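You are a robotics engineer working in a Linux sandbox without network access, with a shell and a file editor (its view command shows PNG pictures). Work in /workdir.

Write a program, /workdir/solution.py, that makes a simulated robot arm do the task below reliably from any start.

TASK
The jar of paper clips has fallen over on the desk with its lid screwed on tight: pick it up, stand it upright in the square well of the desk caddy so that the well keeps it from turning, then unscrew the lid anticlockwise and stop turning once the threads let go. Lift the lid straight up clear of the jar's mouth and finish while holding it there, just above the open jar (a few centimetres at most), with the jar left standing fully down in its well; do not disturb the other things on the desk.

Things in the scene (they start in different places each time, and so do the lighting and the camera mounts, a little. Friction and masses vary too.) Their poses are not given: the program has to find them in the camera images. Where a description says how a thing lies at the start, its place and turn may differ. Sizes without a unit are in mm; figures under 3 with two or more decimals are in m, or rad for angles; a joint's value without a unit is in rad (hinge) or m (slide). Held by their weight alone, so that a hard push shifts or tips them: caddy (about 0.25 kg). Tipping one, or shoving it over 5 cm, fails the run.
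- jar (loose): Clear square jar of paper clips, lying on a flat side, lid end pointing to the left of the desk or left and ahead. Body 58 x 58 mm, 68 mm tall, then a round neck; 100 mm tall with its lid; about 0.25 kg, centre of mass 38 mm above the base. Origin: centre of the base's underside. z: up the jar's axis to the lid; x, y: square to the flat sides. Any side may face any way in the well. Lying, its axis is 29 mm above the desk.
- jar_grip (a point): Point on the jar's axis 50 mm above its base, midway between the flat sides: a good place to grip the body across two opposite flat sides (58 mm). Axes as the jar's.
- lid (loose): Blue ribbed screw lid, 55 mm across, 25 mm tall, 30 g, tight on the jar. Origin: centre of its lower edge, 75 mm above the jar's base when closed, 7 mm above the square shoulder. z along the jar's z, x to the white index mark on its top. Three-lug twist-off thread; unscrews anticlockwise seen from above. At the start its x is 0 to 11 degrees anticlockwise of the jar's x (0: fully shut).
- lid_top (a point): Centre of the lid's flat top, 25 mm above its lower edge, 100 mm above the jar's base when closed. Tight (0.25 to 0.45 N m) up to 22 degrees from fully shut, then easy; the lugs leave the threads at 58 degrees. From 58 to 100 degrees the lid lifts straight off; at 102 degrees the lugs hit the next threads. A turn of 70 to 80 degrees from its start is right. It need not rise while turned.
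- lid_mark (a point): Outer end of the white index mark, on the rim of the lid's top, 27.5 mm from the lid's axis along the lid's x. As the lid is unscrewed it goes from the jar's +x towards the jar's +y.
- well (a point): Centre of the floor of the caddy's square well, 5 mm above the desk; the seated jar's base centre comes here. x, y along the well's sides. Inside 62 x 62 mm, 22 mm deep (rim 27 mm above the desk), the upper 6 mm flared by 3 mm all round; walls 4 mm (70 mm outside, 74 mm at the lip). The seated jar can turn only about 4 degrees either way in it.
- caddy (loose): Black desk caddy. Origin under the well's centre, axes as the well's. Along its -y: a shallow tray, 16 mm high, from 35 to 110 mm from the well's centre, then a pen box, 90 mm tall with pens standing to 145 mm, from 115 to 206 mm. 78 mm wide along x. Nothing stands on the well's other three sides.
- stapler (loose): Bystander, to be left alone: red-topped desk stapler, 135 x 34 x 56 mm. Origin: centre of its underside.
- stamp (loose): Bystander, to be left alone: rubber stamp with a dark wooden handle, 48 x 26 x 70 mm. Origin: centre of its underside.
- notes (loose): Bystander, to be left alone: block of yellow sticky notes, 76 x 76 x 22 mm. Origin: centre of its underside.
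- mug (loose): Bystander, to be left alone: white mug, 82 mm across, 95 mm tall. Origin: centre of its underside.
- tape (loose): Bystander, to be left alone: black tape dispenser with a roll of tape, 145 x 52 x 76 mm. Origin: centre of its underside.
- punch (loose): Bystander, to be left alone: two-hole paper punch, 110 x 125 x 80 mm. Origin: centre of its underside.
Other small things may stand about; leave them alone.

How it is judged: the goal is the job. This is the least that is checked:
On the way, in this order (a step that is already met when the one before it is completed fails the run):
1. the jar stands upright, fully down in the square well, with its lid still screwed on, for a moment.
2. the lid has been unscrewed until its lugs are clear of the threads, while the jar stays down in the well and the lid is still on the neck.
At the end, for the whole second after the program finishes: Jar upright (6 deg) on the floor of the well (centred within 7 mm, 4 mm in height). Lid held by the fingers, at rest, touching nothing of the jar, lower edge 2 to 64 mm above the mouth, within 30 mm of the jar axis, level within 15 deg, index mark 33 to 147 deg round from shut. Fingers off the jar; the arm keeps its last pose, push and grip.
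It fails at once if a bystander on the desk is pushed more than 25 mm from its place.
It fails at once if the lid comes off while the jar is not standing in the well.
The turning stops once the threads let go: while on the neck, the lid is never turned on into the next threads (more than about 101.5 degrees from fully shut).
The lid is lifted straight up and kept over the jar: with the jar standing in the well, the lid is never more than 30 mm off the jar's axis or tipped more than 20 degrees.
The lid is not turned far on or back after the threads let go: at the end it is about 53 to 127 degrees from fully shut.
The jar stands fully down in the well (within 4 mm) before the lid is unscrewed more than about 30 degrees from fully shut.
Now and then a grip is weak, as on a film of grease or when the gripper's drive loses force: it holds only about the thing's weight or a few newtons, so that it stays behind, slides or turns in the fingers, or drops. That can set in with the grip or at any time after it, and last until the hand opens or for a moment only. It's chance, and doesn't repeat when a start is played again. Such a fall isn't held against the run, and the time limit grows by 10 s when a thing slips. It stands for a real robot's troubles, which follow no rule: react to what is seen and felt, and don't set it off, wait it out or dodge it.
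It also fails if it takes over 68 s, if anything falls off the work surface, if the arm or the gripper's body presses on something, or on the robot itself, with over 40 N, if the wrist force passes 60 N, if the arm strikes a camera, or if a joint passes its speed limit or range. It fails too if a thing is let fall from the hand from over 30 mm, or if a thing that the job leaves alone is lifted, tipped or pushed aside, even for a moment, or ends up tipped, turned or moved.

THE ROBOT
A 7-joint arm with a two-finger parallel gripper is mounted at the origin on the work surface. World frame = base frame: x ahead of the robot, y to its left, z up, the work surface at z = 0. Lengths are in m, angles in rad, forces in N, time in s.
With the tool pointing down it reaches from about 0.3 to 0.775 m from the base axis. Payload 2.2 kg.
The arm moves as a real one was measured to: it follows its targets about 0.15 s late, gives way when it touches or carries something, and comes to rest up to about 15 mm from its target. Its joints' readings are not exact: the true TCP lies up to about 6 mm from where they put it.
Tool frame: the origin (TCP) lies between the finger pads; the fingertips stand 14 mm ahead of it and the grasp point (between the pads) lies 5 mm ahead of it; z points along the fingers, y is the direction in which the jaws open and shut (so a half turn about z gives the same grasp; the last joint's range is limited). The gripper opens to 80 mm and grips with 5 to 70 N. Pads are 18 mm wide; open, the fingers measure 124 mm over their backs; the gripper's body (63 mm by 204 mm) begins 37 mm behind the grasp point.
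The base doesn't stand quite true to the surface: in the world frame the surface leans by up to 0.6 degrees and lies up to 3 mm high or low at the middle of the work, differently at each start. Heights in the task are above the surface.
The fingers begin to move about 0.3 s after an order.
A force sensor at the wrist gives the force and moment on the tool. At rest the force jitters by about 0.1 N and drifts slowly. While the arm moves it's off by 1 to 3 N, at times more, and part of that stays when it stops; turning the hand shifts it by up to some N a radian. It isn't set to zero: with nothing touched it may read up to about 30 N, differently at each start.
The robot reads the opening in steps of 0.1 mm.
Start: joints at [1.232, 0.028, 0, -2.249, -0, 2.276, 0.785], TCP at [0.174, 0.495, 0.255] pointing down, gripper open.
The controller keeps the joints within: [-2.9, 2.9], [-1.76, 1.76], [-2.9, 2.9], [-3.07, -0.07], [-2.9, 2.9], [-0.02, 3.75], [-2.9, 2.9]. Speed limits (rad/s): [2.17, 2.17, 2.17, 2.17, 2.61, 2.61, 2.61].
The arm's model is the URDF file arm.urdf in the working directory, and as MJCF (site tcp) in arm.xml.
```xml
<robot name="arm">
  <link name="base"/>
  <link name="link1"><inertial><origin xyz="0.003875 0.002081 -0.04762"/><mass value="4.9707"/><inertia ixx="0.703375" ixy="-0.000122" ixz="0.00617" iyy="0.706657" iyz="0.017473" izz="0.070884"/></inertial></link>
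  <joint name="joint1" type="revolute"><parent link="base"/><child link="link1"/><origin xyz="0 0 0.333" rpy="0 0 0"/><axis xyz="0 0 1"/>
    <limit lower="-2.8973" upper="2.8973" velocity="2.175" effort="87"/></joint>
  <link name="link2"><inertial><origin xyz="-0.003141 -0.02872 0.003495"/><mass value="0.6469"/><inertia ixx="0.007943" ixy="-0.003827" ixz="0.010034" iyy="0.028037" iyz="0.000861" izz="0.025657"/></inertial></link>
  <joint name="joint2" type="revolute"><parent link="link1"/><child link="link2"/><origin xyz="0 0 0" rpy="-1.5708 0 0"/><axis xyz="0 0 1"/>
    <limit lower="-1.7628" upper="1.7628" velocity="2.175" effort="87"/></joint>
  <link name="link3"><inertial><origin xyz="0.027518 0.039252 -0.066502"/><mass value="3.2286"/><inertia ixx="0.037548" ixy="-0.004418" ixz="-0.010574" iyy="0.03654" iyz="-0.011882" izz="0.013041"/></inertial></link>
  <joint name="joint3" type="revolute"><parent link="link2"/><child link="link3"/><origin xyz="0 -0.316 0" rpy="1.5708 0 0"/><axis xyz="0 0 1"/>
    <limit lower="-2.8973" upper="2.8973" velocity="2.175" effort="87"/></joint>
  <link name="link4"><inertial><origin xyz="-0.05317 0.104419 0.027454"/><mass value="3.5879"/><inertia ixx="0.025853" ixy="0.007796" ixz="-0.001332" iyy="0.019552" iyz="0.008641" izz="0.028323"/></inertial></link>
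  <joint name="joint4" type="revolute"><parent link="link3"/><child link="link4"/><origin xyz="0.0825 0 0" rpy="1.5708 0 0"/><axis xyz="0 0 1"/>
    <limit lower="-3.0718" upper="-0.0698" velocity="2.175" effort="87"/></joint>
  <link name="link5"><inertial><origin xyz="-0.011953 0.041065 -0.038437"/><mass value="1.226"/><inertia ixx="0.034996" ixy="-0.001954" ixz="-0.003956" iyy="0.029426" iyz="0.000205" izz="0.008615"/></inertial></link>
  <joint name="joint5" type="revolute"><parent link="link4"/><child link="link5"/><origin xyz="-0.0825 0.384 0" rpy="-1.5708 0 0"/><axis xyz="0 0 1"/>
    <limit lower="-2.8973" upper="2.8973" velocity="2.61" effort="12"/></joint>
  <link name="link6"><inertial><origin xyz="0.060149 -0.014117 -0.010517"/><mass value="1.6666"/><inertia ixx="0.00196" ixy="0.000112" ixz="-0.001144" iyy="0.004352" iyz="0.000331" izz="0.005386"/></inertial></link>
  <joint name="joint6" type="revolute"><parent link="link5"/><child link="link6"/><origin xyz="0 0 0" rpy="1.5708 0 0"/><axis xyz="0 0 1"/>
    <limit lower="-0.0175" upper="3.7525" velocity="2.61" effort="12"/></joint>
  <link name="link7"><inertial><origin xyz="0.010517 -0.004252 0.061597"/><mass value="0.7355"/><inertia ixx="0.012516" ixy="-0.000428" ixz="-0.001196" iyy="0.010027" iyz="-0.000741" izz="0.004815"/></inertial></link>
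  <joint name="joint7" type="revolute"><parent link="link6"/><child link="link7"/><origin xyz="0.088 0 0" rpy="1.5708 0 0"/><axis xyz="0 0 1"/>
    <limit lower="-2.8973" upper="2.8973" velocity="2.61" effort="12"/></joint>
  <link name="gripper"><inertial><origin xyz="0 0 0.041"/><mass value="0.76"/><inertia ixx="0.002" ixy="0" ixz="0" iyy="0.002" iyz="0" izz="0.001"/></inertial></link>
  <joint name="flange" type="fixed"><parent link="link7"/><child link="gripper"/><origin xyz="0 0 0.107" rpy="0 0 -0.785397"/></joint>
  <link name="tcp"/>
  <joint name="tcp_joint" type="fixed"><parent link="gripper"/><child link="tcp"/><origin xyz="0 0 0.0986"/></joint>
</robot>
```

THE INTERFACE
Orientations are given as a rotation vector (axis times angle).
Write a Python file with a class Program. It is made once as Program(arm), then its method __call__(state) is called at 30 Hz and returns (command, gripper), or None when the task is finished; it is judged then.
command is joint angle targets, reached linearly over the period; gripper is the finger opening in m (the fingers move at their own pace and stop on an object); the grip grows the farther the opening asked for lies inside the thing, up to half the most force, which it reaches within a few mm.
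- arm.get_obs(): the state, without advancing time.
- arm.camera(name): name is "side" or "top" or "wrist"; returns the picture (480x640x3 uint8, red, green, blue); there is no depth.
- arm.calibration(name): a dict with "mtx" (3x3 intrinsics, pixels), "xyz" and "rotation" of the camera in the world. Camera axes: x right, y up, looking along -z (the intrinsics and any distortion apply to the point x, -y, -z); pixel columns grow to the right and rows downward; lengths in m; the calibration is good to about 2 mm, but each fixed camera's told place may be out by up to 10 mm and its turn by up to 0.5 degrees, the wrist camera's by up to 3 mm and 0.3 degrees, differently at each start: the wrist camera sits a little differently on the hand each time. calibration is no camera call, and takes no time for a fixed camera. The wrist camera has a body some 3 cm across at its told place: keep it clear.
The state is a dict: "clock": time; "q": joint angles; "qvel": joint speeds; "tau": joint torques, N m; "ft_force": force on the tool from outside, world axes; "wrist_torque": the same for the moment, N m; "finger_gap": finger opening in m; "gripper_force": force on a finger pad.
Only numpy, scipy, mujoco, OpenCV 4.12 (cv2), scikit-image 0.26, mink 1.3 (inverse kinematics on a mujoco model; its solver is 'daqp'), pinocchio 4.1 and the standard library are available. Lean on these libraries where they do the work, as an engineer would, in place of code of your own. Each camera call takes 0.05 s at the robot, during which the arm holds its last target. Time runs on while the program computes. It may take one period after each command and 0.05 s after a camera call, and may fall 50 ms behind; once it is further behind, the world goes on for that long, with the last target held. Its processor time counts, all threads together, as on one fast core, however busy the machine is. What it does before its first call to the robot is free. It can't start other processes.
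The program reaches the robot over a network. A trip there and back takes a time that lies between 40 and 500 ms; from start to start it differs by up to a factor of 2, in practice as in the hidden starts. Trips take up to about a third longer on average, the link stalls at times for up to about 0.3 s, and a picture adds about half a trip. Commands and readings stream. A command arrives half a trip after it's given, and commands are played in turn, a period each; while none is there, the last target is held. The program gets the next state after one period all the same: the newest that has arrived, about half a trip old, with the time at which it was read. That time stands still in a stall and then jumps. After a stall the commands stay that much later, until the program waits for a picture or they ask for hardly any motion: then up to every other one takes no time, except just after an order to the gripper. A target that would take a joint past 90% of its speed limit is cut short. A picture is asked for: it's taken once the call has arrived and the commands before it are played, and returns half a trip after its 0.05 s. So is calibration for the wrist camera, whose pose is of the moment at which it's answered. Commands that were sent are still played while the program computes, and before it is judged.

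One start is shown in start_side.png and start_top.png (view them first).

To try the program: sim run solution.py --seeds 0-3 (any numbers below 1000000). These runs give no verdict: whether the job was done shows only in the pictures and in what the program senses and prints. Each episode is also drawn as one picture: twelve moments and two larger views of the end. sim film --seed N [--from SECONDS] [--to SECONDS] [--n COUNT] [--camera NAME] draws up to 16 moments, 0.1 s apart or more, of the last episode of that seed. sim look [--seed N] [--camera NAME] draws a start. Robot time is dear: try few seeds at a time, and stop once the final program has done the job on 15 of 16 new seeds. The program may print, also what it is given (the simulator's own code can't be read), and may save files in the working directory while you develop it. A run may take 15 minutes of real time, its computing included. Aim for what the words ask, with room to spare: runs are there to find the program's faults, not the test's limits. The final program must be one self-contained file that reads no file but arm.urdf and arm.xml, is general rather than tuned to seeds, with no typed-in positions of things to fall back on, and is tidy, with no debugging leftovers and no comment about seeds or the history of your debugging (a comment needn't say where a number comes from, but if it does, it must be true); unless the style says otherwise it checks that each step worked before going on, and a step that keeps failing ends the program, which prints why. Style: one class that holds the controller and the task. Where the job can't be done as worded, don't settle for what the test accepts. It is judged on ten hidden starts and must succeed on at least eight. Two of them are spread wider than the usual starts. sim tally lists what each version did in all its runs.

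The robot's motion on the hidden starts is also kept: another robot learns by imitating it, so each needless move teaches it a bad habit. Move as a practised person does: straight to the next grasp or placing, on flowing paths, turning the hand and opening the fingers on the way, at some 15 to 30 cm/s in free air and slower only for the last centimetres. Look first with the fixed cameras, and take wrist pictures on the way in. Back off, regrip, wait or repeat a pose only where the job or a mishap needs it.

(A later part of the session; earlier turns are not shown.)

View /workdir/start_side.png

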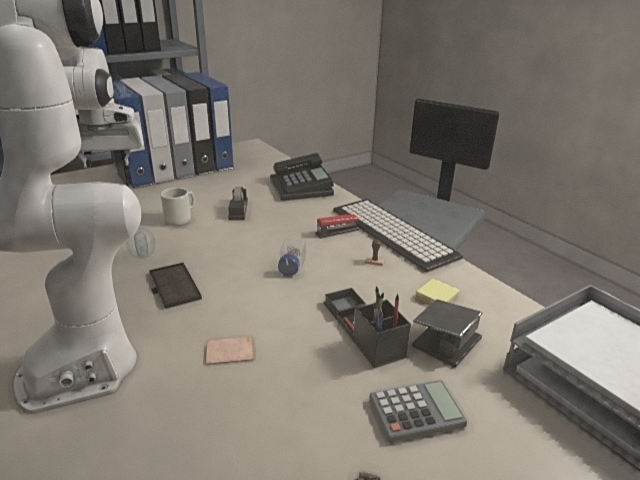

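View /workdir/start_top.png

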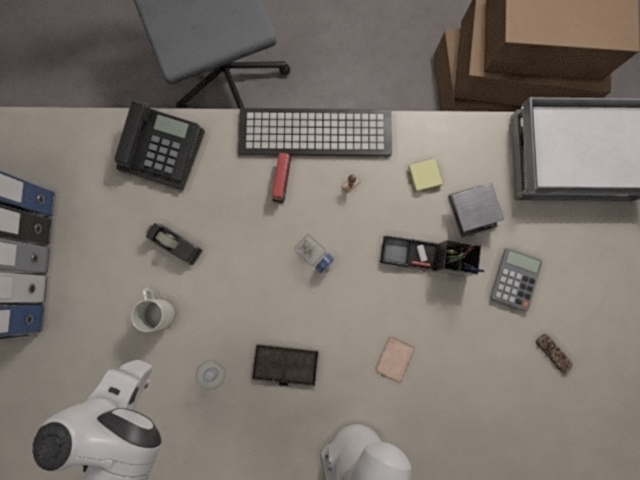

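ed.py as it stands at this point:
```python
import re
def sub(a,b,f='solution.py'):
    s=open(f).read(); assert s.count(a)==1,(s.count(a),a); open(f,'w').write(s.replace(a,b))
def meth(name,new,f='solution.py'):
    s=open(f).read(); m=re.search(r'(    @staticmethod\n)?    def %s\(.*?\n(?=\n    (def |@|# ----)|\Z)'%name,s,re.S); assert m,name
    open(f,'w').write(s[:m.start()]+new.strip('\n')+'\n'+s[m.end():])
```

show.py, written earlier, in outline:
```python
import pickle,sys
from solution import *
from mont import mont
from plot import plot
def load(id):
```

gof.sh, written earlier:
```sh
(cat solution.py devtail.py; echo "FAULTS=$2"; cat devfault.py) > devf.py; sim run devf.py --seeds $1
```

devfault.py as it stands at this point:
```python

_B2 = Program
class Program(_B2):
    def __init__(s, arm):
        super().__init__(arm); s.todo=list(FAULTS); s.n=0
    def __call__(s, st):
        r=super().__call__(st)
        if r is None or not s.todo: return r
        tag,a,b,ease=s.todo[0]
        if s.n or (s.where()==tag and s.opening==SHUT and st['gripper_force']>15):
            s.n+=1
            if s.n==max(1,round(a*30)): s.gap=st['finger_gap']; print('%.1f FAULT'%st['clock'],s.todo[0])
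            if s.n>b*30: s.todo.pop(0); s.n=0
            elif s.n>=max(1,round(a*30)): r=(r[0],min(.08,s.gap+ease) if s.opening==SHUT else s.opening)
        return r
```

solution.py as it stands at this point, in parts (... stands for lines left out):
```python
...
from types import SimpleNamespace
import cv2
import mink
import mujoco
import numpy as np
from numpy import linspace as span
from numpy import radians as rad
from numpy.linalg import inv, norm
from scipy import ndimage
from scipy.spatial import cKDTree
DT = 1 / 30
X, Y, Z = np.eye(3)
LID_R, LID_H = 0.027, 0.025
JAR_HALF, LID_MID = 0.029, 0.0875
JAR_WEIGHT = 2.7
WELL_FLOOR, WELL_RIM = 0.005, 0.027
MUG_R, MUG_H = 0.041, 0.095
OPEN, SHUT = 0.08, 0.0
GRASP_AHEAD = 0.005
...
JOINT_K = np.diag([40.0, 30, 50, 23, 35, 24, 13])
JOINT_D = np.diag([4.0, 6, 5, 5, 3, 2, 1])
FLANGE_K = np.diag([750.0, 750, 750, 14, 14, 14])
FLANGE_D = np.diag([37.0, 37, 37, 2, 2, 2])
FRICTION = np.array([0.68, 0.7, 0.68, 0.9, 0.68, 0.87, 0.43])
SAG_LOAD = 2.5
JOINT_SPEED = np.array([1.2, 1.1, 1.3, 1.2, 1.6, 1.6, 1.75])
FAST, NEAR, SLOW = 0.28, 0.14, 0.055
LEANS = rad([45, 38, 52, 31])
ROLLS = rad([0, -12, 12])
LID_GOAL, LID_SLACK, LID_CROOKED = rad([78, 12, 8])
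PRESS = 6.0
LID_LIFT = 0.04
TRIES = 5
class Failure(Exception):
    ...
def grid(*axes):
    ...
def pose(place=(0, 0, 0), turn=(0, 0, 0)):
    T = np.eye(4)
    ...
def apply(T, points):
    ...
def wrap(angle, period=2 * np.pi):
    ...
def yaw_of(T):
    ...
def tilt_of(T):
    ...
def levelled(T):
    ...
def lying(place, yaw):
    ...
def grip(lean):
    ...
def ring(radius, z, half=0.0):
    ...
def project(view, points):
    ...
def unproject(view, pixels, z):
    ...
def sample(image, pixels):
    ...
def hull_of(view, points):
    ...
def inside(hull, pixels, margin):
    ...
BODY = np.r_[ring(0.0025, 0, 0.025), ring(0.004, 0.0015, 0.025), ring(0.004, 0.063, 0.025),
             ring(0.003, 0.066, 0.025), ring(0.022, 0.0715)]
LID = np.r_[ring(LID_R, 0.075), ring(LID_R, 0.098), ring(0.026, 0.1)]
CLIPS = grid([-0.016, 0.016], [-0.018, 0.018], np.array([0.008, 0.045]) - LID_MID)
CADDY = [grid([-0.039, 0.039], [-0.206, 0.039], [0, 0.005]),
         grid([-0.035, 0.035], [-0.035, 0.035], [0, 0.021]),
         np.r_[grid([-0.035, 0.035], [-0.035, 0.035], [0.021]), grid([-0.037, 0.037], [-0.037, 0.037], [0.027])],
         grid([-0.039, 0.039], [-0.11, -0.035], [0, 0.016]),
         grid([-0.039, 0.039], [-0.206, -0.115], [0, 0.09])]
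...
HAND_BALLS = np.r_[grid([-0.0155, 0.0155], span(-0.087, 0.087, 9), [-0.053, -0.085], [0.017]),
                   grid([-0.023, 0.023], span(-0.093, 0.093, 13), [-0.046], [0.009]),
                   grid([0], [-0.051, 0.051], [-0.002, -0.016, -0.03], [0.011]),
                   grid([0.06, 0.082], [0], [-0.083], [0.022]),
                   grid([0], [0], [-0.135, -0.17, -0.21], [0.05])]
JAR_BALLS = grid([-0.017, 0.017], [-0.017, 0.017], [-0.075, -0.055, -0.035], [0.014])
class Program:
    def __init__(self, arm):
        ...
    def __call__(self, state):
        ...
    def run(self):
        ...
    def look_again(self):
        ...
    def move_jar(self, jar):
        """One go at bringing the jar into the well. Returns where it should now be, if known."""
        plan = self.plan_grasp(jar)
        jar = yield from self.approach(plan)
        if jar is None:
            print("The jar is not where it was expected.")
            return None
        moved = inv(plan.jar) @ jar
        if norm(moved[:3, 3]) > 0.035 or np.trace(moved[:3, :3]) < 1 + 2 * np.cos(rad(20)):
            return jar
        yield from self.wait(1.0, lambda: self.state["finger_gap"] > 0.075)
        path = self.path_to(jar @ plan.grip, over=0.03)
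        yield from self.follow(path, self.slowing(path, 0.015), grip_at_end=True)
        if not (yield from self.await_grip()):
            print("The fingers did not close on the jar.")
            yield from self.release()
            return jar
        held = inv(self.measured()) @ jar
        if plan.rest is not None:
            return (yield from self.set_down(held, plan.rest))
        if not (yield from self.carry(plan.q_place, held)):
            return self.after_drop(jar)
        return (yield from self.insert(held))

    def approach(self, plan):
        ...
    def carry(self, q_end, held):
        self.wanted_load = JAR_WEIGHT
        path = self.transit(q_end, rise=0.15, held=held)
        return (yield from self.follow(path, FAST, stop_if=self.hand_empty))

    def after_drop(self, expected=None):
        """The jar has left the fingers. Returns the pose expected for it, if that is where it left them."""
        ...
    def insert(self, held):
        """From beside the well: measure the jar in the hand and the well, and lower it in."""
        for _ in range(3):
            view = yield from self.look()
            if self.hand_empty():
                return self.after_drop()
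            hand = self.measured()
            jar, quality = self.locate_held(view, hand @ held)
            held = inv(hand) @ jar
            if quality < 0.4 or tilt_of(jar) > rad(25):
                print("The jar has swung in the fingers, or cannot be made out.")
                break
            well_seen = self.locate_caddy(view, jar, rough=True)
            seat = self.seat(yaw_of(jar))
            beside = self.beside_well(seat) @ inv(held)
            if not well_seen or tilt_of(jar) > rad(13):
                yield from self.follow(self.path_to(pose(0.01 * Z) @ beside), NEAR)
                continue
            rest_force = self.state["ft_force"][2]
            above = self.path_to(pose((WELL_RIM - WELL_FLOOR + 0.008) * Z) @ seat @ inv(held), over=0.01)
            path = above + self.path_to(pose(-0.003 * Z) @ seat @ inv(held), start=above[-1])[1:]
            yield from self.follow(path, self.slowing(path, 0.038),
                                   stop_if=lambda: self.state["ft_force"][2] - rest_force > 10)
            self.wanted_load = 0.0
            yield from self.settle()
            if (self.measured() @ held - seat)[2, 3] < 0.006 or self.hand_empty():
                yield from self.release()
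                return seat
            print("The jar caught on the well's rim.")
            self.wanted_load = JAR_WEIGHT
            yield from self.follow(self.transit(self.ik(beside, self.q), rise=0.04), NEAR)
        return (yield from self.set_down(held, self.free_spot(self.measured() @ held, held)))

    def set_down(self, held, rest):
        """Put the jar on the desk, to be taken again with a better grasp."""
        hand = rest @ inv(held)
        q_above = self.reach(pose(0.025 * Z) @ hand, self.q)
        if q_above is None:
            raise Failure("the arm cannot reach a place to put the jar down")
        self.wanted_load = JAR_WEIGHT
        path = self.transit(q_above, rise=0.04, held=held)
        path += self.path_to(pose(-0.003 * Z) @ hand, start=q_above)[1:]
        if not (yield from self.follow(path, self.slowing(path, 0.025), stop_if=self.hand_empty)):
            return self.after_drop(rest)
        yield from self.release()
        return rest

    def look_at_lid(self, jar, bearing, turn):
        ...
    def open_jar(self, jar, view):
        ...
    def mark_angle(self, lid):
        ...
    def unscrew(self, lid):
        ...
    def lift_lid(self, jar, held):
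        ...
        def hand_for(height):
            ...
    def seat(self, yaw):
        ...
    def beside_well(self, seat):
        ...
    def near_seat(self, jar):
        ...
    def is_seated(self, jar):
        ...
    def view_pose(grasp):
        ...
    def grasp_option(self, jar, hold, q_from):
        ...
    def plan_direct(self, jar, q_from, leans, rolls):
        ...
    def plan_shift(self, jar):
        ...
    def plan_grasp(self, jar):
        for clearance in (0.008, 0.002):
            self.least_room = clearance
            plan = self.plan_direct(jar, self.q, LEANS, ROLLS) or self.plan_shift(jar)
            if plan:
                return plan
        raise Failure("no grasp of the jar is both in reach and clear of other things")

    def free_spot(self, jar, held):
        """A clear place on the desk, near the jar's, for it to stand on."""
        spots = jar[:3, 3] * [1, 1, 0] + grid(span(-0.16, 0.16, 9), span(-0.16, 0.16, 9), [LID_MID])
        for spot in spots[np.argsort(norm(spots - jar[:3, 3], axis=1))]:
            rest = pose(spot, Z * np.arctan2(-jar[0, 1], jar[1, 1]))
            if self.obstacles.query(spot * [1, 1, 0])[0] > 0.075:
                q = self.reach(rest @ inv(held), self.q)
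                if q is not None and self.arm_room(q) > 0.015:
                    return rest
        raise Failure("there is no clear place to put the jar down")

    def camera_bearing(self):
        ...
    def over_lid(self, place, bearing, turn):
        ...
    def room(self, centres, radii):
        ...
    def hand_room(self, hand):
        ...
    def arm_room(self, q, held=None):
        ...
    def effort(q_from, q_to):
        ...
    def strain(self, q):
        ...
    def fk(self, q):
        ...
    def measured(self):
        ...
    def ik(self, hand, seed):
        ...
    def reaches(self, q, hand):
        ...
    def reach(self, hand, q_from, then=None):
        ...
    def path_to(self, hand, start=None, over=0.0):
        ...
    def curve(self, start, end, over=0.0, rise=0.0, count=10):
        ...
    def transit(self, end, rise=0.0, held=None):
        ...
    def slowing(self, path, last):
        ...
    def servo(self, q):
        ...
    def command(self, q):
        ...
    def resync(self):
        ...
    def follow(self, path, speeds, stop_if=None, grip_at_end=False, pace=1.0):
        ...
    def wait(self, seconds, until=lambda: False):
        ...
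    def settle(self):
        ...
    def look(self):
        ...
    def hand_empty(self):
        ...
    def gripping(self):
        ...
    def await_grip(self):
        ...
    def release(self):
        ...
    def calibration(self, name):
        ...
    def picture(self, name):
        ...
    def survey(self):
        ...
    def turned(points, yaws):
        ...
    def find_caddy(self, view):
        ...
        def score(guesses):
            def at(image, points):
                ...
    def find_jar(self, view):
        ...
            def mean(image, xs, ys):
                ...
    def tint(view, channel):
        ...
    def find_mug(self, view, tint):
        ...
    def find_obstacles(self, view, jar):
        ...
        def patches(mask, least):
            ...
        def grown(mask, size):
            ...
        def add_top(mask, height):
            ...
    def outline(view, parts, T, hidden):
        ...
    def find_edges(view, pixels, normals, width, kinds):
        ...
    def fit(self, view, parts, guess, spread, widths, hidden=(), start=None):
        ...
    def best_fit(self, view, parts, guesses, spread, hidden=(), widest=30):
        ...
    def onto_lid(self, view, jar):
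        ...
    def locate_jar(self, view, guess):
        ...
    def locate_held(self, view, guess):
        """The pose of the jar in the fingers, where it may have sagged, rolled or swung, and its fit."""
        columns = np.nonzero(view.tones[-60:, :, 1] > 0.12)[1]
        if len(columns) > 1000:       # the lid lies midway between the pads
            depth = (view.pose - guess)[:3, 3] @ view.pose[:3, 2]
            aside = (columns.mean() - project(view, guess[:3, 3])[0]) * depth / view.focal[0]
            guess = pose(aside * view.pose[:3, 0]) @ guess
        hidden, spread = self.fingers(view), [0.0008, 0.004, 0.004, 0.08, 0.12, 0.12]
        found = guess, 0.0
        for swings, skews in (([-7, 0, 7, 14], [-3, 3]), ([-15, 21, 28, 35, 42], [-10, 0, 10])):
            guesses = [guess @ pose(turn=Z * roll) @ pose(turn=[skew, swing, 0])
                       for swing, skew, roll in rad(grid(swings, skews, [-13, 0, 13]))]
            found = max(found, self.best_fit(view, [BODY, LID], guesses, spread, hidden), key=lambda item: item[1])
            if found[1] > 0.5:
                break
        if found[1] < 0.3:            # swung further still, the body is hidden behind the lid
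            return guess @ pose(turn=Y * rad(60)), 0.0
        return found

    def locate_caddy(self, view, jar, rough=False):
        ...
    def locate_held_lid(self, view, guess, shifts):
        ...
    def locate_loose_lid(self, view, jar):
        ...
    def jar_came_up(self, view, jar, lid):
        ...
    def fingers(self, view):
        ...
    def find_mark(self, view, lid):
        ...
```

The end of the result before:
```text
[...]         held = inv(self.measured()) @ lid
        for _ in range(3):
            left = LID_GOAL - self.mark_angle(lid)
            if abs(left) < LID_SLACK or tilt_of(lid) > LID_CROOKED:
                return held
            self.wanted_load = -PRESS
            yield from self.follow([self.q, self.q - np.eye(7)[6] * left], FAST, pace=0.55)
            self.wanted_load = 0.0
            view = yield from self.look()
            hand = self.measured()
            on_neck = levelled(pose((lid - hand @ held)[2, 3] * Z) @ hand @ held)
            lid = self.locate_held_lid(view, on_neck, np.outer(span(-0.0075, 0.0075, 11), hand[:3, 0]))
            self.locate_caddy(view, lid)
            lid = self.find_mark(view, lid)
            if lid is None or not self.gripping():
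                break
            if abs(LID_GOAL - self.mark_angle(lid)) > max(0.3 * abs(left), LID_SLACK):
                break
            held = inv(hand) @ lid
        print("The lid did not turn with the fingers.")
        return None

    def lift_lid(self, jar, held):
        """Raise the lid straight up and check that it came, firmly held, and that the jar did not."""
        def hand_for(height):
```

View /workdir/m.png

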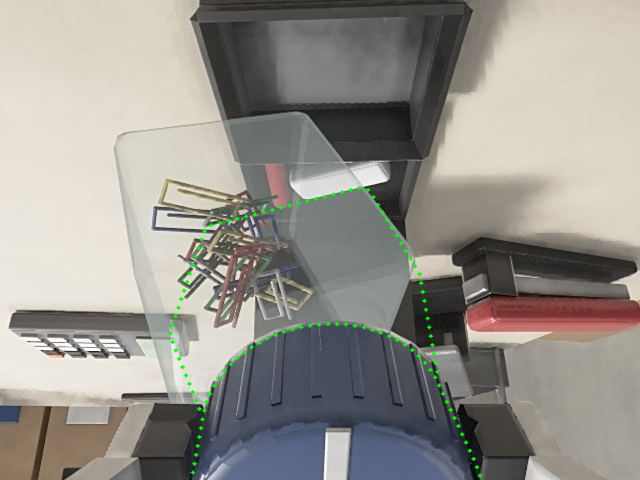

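```bash
cd /workdir && sim film --seed 20 --from 6.6 --to 8.1 --n 16 --camera wrist
```

```text
picture: /workdir/pics/part_3_20.png
```

View /workdir/pics/part_3_20.png

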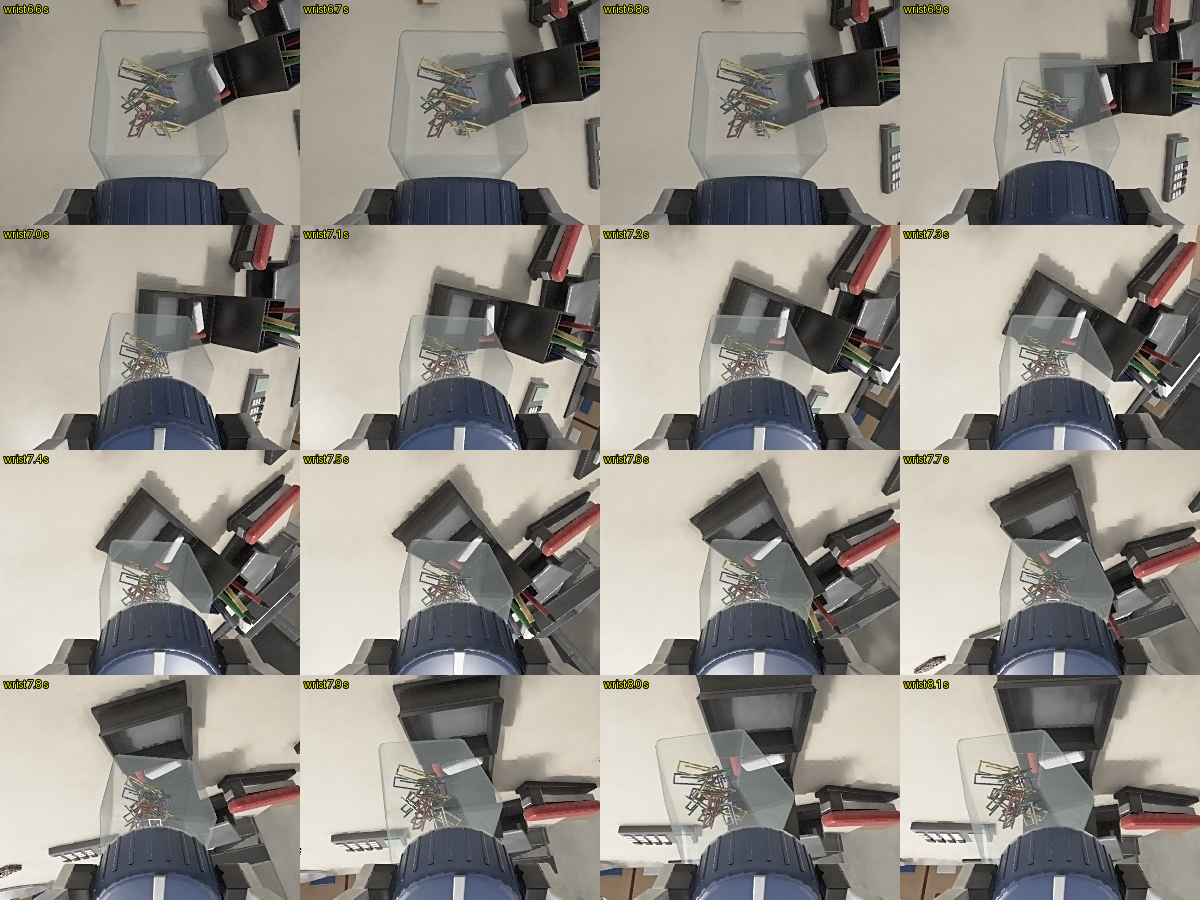

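```bash
cd /workdir && ls -t *.py d/ | head -70; ls pics | head -60
```

```text
t14.py
solution.py
devf.py
t13.py
devtail.py
t12.py
devfault.py
dev.py
t11.py
t8.py
t10.py
t9.py
show.py
t7.py
exp3.py
t6.py
t5.py
t4.py
ed.py
t3.py
t2.py
t1.py
e2.py
exp2.py
base.py
fit.py
ident.py
plot.py
e1.py
exp1.py
t0.py
per0.py
kin.py
probe.py
mont.py

d/:
run_21f.pkl
run_20f.pkl
run_8591.pkl
run_14949.pkl
run_17f.pkl
run_3f.pkl
run_17608.pkl
run_6333.pkl
run_70b.pkl
run_12425.pkl
run_2021.pkl
run_6961.pkl
run_3102.pkl
run_3105.pkl
run_10491.pkl
run_4485.pkl
exp_cal.pkl
exp_767.pkl
probe_1.pkl
probe_0.pkl
film_10_5.png
film_11_15.png
film_12_70.png
film_14_0.png
film_14_1.png
film_16_1.png
film_16_70.png
film_17_3.png
film_18_17.png
film_19_3.png
film_20_17.png
film_21_20.png
film_22_21.png
film_3_2.png
film_4_16.png
film_5_2.png
film_6_3.png
film_8_10.png
film_8_11.png
film_9_11.png
look_1.png
look_10.png
look_11.png
look_12.png
look_13.png
look_14.png
look_15.png
look_16.png
look_17.png
look_18.png
look_19.png
look_2.png
look_20.png
look_21.png
look_22.png
look_23.png
look_24.png
look_25.png
look_26.png
look_27.png
look_28.png
look_29.png
look_3.png
look_30.png
look_31.png
look_32.png
look_4.png
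look_5.png
look_6.png
look_7.png
look_8.png
look_9.png
part_0_11.png
part_1_11.png
part_2_11.png
part_3_20.png
```

```bash
cd /workdir && cat exp3.py t7.py; python show.py 3105
```

View /workdir/m2.png

```text

class Program(Program):
    def run(s):
        s.q = s.home = np.array(s.state["q"]); s.mount = s.calibration("wrist"); s.mount.pose = inv(s.fk(s.q)) @ s.mount.pose
        jar=s.survey(); plan=s.plan_grasp(jar); jar=yield from s.approach(plan)
        def mark(jar,t):
            yield from s.follow(s.curve(jar@grip(rad(50))@pose(-.09*Z),rise=.03),FAST); v=yield from s.look(); jar=s.locate_jar(v,jar)
            A=rad(np.arange(-40,41)); px=project(v,apply(jar,s.turned(grid(span(.014,.024,6),[0],[.0128]),A))); w=sample(v.tones[...,0]-v.tones[...,1],px).mean(1)
            print('MARK',t,np.degrees(A[ndimage.uniform_filter1d(w,7).argmax()])); return jar
        def take(jar,roll):
            H=jar@pose(turn=Z*rad(roll))@pose(.01*abs(rad(roll))*X)@grip(rad(45)); p=s.curve(H,over=.03)
            yield from s.follow(p,s.slowing(p,.015),grip_at_end=True); yield from s.await_grip(); yield from s.wait(.4); return H
        def twist(jar,H):
            yield from s.follow(s.curve(jar@pose(turn=Z*rad(12))@grip(rad(45))),.02,pace=.3); v=yield from s.look()
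            T=s.best_fit(v,[BODY],[jar,jar@pose(turn=Z*rad(12))],[.005,.005,.005,.05,.05,.2])[0]; print('BODY ROLL',np.degrees(yaw_of(inv(jar)@T)))
            yield from s.follow(s.curve(H),.02,pace=.3)
        jar=yield from mark(jar,'fresh')
        H=yield from take(jar,0); yield from twist(jar,H); yield from s.release(); jar=yield from mark(jar,'after twist')
        H=yield from take(jar,-12); yield from s.release(); jar=yield from mark(jar,'after rolled grip')
        H=yield from take(jar,-12); s.wanted_load=2.7; yield from s.follow(s.curve(pose(.06*Z)@H),FAST); yield from s.wait(1); yield from s.follow(s.curve(H),.08); yield from s.release(); jar=yield from mark(jar,'after lift')
        H=yield from take(jar,0); yield from twist(jar,H); yield from s.release(); jar=yield from mark(jar,'after twist')
from show import *
np.set_printoptions(precision=2,suppress=True,linewidth=170)
for id in (6333,4485,10491,3102,12425,6961):
    L,V,F=load(id)
    for f in F:
        if f['caddy'] or f['n']!=2: continue
        v=V[f['pic']]; pts,n,part=Program.outline(v,[BODY,LID],f['T'],()); px=project(v,pts); 
        off,s=Program.find_edges(v,px,n,3,part); px=px+off[:,None]*n; m=(part==0)&(s>.5)&(np.abs(off)<1.5)
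        ref=np.percentile(v.tones[::4,::4,0],80)
        i,o=[np.stack([sample(v.tones[...,c],px[m]+k*n[m]) for c in (0,1)],1) for k in (-3,3)]
        print(id,f['pic'],m.sum(),(part==0).sum(),'out-in',np.percentile(o[:,0]-i[:,0],[2,25,50,75,90,98]),'in-ref',np.percentile(i[:,0]-ref,[0,3,10,50]),'chroma in',np.percentile(i[:,1],[2,50,98]),'d',np.percentile(o[:,1]-i[:,1],[5,50,95]),'dark',np.percentile(v.tones[...,0]-ref,[3]))
```

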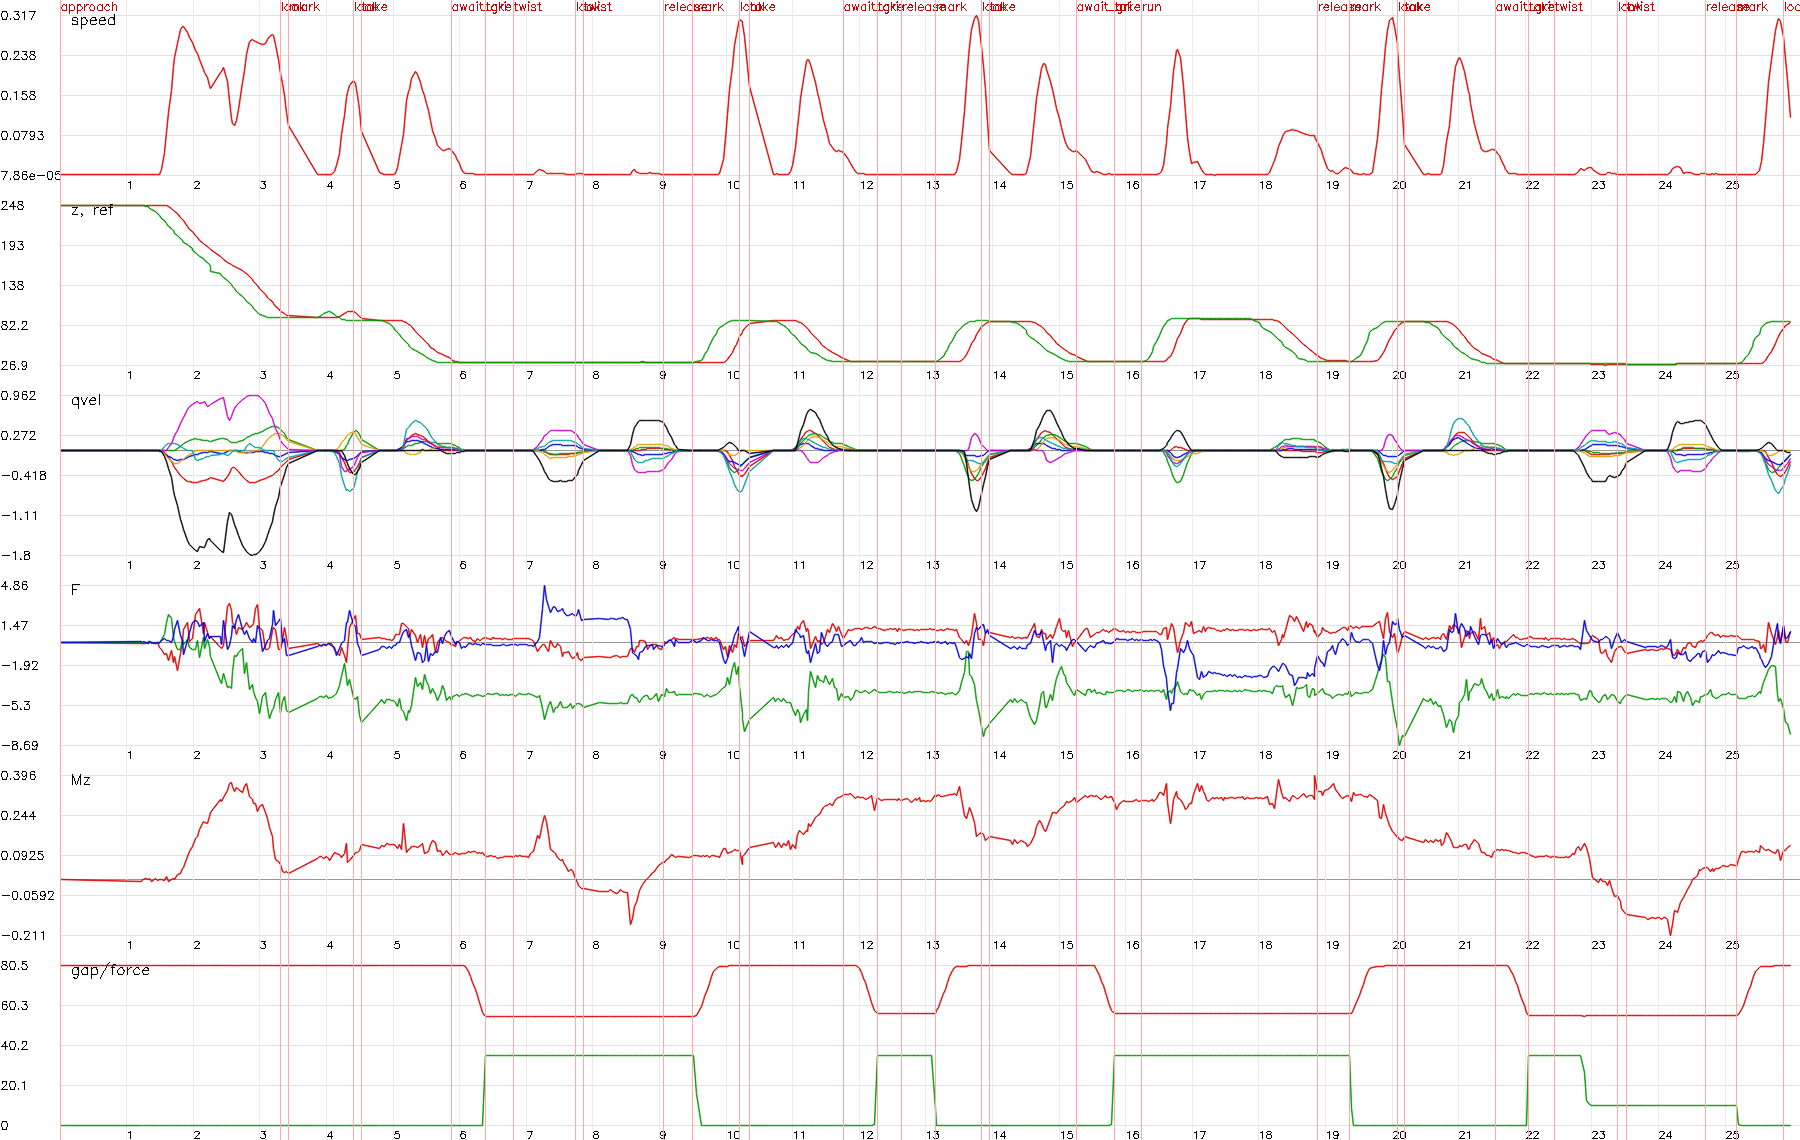

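```bash
cd /workdir && python - <<'E'
from ed import *
sub("""        if not (yield from self.carry(plan.q_place, held)):
            return self.after_drop(jar)
        return (yield from self.insert(held))
""","""        self.wanted_load = JAR_WEIGHT
        path = self.transit(plan.q_place, rise=0.15, held=held)
        if (yield from self.follow(path, FAST, stop_if=lambda: not self.gripping())):
            return (yield from self.insert(held))
        return (yield from self.after_weak_grip(held, jar))
""")
meth('carry','''
    def after_weak_grip(self, held, taken_from):
        """Put the jar down if it still hangs in the fingers."""
        view = yield from self.look()
        if self.hand_empty():
            return self.after_drop(taken_from)
        print("The grip on the jar has given way.")
        hand = self.measured()
        jar, _ = self.locate_held(view, hand @ held)
        return (yield from self.set_down(inv(hand) @ jar))
''')
sub("self.set_down(held, self.free_spot(self.measured() @ held, held))","self.set_down(held)")
sub('''    def set_down(self, held, rest):
        """Put the jar on the desk, to be taken again with a better grasp."""
''','''    def set_down(self, held, rest=None):
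        """Put the jar on the desk, to be taken again with a better grasp."""
        rest = self.free_spot(held) if rest is None else rest
''')
sub("self.transit(q_above, rise=0.04, held=held)","self.transit(q_above, held=held)")
sub('''    def free_spot(self, jar, held):
        """A clear place on the desk, near the jar's, for it to stand on."""
''','''    def free_spot(self, held):
        """The nearest clear place on the desk for the held jar to stand on."""
        jar = self.fk(self.q) @ held
''')
sub("""        if found[1] < 0.3:            # swung further still, the body is hidden behind the lid
            return guess @ pose(turn=Y * rad(60)), 0.0
        return found
""","""        jar, quality = found
        if quality < (0.3 if tilt_of(inv(guess) @ jar) < rad(35) else 0.5):
            hanging = np.arctan2(guess[2, 0], guess[2, 2])      # swung far, the body is hidden behind the lid
            return guess @ pose(turn=Y * max(hanging, rad(60))), 0.0
        return jar, quality
""")
E
sed -i "s/s.where()==tag and/s.where()==tag and s.state['clock']>0 and/" devfault.py
sh gof.sh 22 "[('move_jar.follow',0.55,0.95,0.0001),('unscrew.follow',0.3,0.7,0.002)]"; sh gof.sh 23 "[('move_jar.follow',0.2,1.6,0.0001)]"
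```

```text
seed 22: ran (18.62 s, 1.32 s of it while the program computed)
  peaks (forces smoothed over 0.04 s; joint_speed as a share of its limit): {'wrist_N': 7.16, 'joint_speed': 0.68}
  printed:
    plan [464.5 106.   29. ] lean 45 roll 0 room 47 
    4.2 pic1 err [1.4 0.6 0.8] v 0.001
         jar   q 0.68 [467.  112.9  26.8] tilt 89.2 yaw -24.0 inhand [-29.6  -5.8  64.4] lean 46.3 skew 1.6
    6.0 grip True 55.5 mm 35 N err [ 1.4  0.1 -0.1]
    6.5 FAULT ('move_jar.follow', 0.55, 0.95, 0.0001)
    8.7 pic2 err [ 0.6 -0.7  0.7] v 0.001
         jar   q 0.77 [449.4 -48.6 137.6] tilt 1.5 yaw 72.8 inhand [-1.8  0.1  1.2] lean 45.5 skew -0.5
         caddy q 0.61 [448.1 -69.   -0.9] tilt 0.9 yaw -13.8 
    12.2 pic3 err [ 0.8 -0.3 -0.3] v 0.010
         jar   q 0.59 [449.8 -67.9  92.2] tilt 1.1 yaw 75.3 inhand [ 1.1 -0.7 32.2] lean 88.6 skew 0.9
         caddy q 0.88 [448.3 -70.4  -0.3] tilt 0.1 yaw -13.7 
         mark 96.8
    13.6 grip True 54.8 mm 35 N err [ 0.6 -0.1  0.3]
    13.8 FAULT ('unscrew.follow', 0.3, 0.7, 0.002)
    15.8 pic4 err [-0.8 -0.5 -4.4] v 0.017
         lid   q 0.48 [449.8 -68.3  92.6] tilt 0.0 yaw 154.3 inhand [-0.6  0.4 -4.8] lean 89.2 skew -0.8
         caddy q 0.50 [451.4 -70.3   0.3] tilt 0.6 yaw -12.3 
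         mark 162.8
    17.1 pic5 err [-0.3 -0.5 -1.4] v 0.003
         body  q 0.72 [451.5 -70.   92.6] tilt 0.7 yaw 76.9 inhand [-3.2  0.8 33.4] lean 88.8 skew -1.1
         body  q 0.23 [451.1 -70.8 131. ] tilt 1.1 yaw 76.5 inhand [-2.8 -0.8 -5. ] lean 88.5 skew -1.4
         lid   q 0.44 [448.5 -69.5 132.4] tilt 0.3 yaw 150.8 inhand [ 0.  -0.7 -6.4] lean 89.2 skew -0.8
    The lid is off and held above the jar.
    id 5805
seed 22 drawn, picture: /workdir/pics/film_23_22.png
1 run
seed 23: ran (22.33 s, 1.48 s of it while the program computed)
  peaks (forces smoothed over 0.04 s; joint_speed as a share of its limit): {'wrist_N': 9.3, 'joint_speed': 0.68}
  printed:
    plan [500.  178.4  29. ] lean 45 roll 0 room 26 
    3.8 pic1 err [-0.2 -0.3  0.4] v 0.003
         jar   q 0.69 [504.7 179.4  32. ] tilt 88.9 yaw 159.2 inhand [-26.4   1.8  59.6] lean 46.0 skew 5.9
    5.3 grip True 54.8 mm 35 N err [-0.3  0.4  0.3]
    5.4 FAULT ('move_jar.follow', 0.2, 1.6, 0.0001)
    7.0 pic2 err [ 1.5  0.3 -1.7] v 0.006
    The grip on the jar has given way.
         jar   q 0.77 [512.7  98.5 150.2] tilt 25.7 yaw 95.9 inhand [-0.8  0.3  1.6] lean 47.1 skew -1.6
    plan [512.7 138.5  87.5] lean 45 roll 0 room 90 
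    9.8 pic3 err [2.1 2.6 1.7] v 0.001
         jar   q 0.61 [515.5 140.   92.5] tilt 0.8 yaw 102.4 inhand [22.1  0.4 63.1] lean 43.7 skew 0.2
    11.3 grip True 54.8 mm 35 N err [-0.4  0.2  0.5]
    12.7 pic4 err [ 0.3 -1.1 -1.9] v 0.002
         jar   q 0.73 [514.6  42.6 134.1] tilt 1.7 yaw 81.2 inhand [ 2.3 -1.3 -1.6] lean 46.5 skew 0.2
         caddy q 0.68 [518.3  16.5   5.3] tilt 0.5 yaw -3.6 
    16.1 pic5 err [ 1.1  0.2 -0.3] v 0.015
         jar   q 0.54 [519.8  14.6  98.8] tilt 2.1 yaw 86.1 inhand [-2.7  0.6 31.6] lean 88.0 skew 0.9
         caddy q 0.84 [518.2  12.9   6.5] tilt 0.4 yaw -4.1 
         mark 94.5
    17.4 grip True 54.8 mm 35 N err [0.6 0.1 0.4]
    19.7 pic6 err [ 0.7  0.5 -0.1] v 0.005
         lid   q 0.44 [520.4  15.5  98.6] tilt 0.0 yaw 163.8 inhand [0.1 0.3 0.1] lean 89.8 skew -0.2
         caddy q 0.31 [520.5  15.1   6.9] tilt 0.5 yaw -0.6 
         mark 170.4
    20.9 pic7 err [ 0.1 -0.2 -1.8] v 0.002
         body  q 0.69 [521.2  14.6  99.5] tilt 1.7 yaw 84.9 inhand [-0.8  0.  37.7] lean 88.6 skew 1.4
         body  q 0.27 [519.   11.7 136.8] tilt 2.1 yaw 86.1 inhand [ 0.6 -3.6  0.4] lean 88.1 skew 1.9
         lid   q 0.39 [521.2  15.  135.4] tilt 0.3 yaw 166.6 inhand [-0.6  0.2  1.8] lean 89.8 skew -0.2
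    The lid is off and held above the jar.
    id 18269
seed 23 drawn, picture: /workdir/pics/film_24_23.png
1 run
```

```bash
cd /workdir && cat > t15.py <<'E'
from show import *
np.set_printoptions(precision=1,suppress=True,linewidth=170)
P=Program(None); rng=np.random.default_rng(0)
for id in sys.argv[1:]:
    L,V,F=load(id)
    for f in F:
        if not f['caddy'] or len(f['guesses'])==5: continue
        v=V[f['pic']]; out=[]
        for widest,turns in ((40,[0,8,18,30]),(24,[0,8,18,30]),(24,[0,-4,4,10,18,28]),(14,[0,-4,4,10,18,28])):
            R=[]
            for k in range(4):
                g=f['guesses'][0]@pose(rng.uniform(-.002,.002,3)*(k>0)); T,q=P.best_fit(v,CADDY,[g@pose(turn=Z*t) for t in rad(turns)],f['spread'],f['hidden'],widest); R.append(int(100*q))
            out.append(R)
        print(id,f['pic'],out)
E
python t15.py 21f 5805 18269 17f 70b 3102 2021 6961
```

```text
21f 6 [[78, 78, 77, 77], [78, 78, 77, 78], [77, 77, 77, 77], [77, 77, 77, 77]]
21f 7 [[35, 35, 35, 35], [67, 67, 68, 67], [67, 70, 72, 71], [71, 72, 72, 70]]
21f 9 [[75, 73, 73, 76], [75, 73, 76, 73], [76, 74, 74, 76], [76, 76, 76, 74]]
5805 3 [[87, 87, 86, 87], [87, 85, 87, 85], [86, 86, 84, 84], [86, 86, 85, 86]]
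5805 4 [[50, 39, 43, 49], [50, 50, 38, 45], [55, 55, 49, 55], [50, 55, 50, 55]]
18269 5 [[84, 84, 83, 84], [84, 83, 84, 83], [84, 84, 84, 84], [84, 84, 84, 84]]
18269 6 [[31, 31, 31, 30], [68, 68, 68, 68], [68, 68, 68, 68], [68, 68, 68, 68]]
17f 6 [[85, 85, 85, 85], [85, 85, 85, 85], [85, 86, 85, 85], [85, 85, 86, 85]]
17f 7 [[56, 55, 62, 62], [56, 30, 33, 55], [68, 68, 67, 68], [68, 68, 68, 68]]
70b 5 [[85, 86, 85, 85], [86, 86, 85, 86], [85, 86, 86, 85], [86, 85, 86, 86]]
70b 6 [[88, 88, 88, 88], [88, 87, 88, 89], [88, 88, 88, 88], [88, 88, 88, 88]]
3102 3 [[84, 84, 84, 84], [84, 84, 84, 84], [84, 84, 85, 84], [84, 84, 84, 84]]
3102 4 [[42, 53, 47, 36], [34, 45, 42, 46], [36, 43, 45, 46], [36, 44, 46, 35]]
2021 3 [[84, 84, 84, 84], [84, 84, 84, 84], [84, 84, 84, 84], [84, 84, 84, 84]]
2021 4 [[87, 87, 87, 87], [87, 86, 87, 87], [88, 88, 87, 87], [88, 88, 87, 87]]
6961 3 [[82, 82, 82, 82], [82, 82, 82, 82], [82, 83, 82, 82], [82, 83, 82, 82]]
6961 4 [[88, 88, 87, 88], [88, 88, 87, 88], [88, 88, 88, 88], [88, 88, 87, 88]]
```

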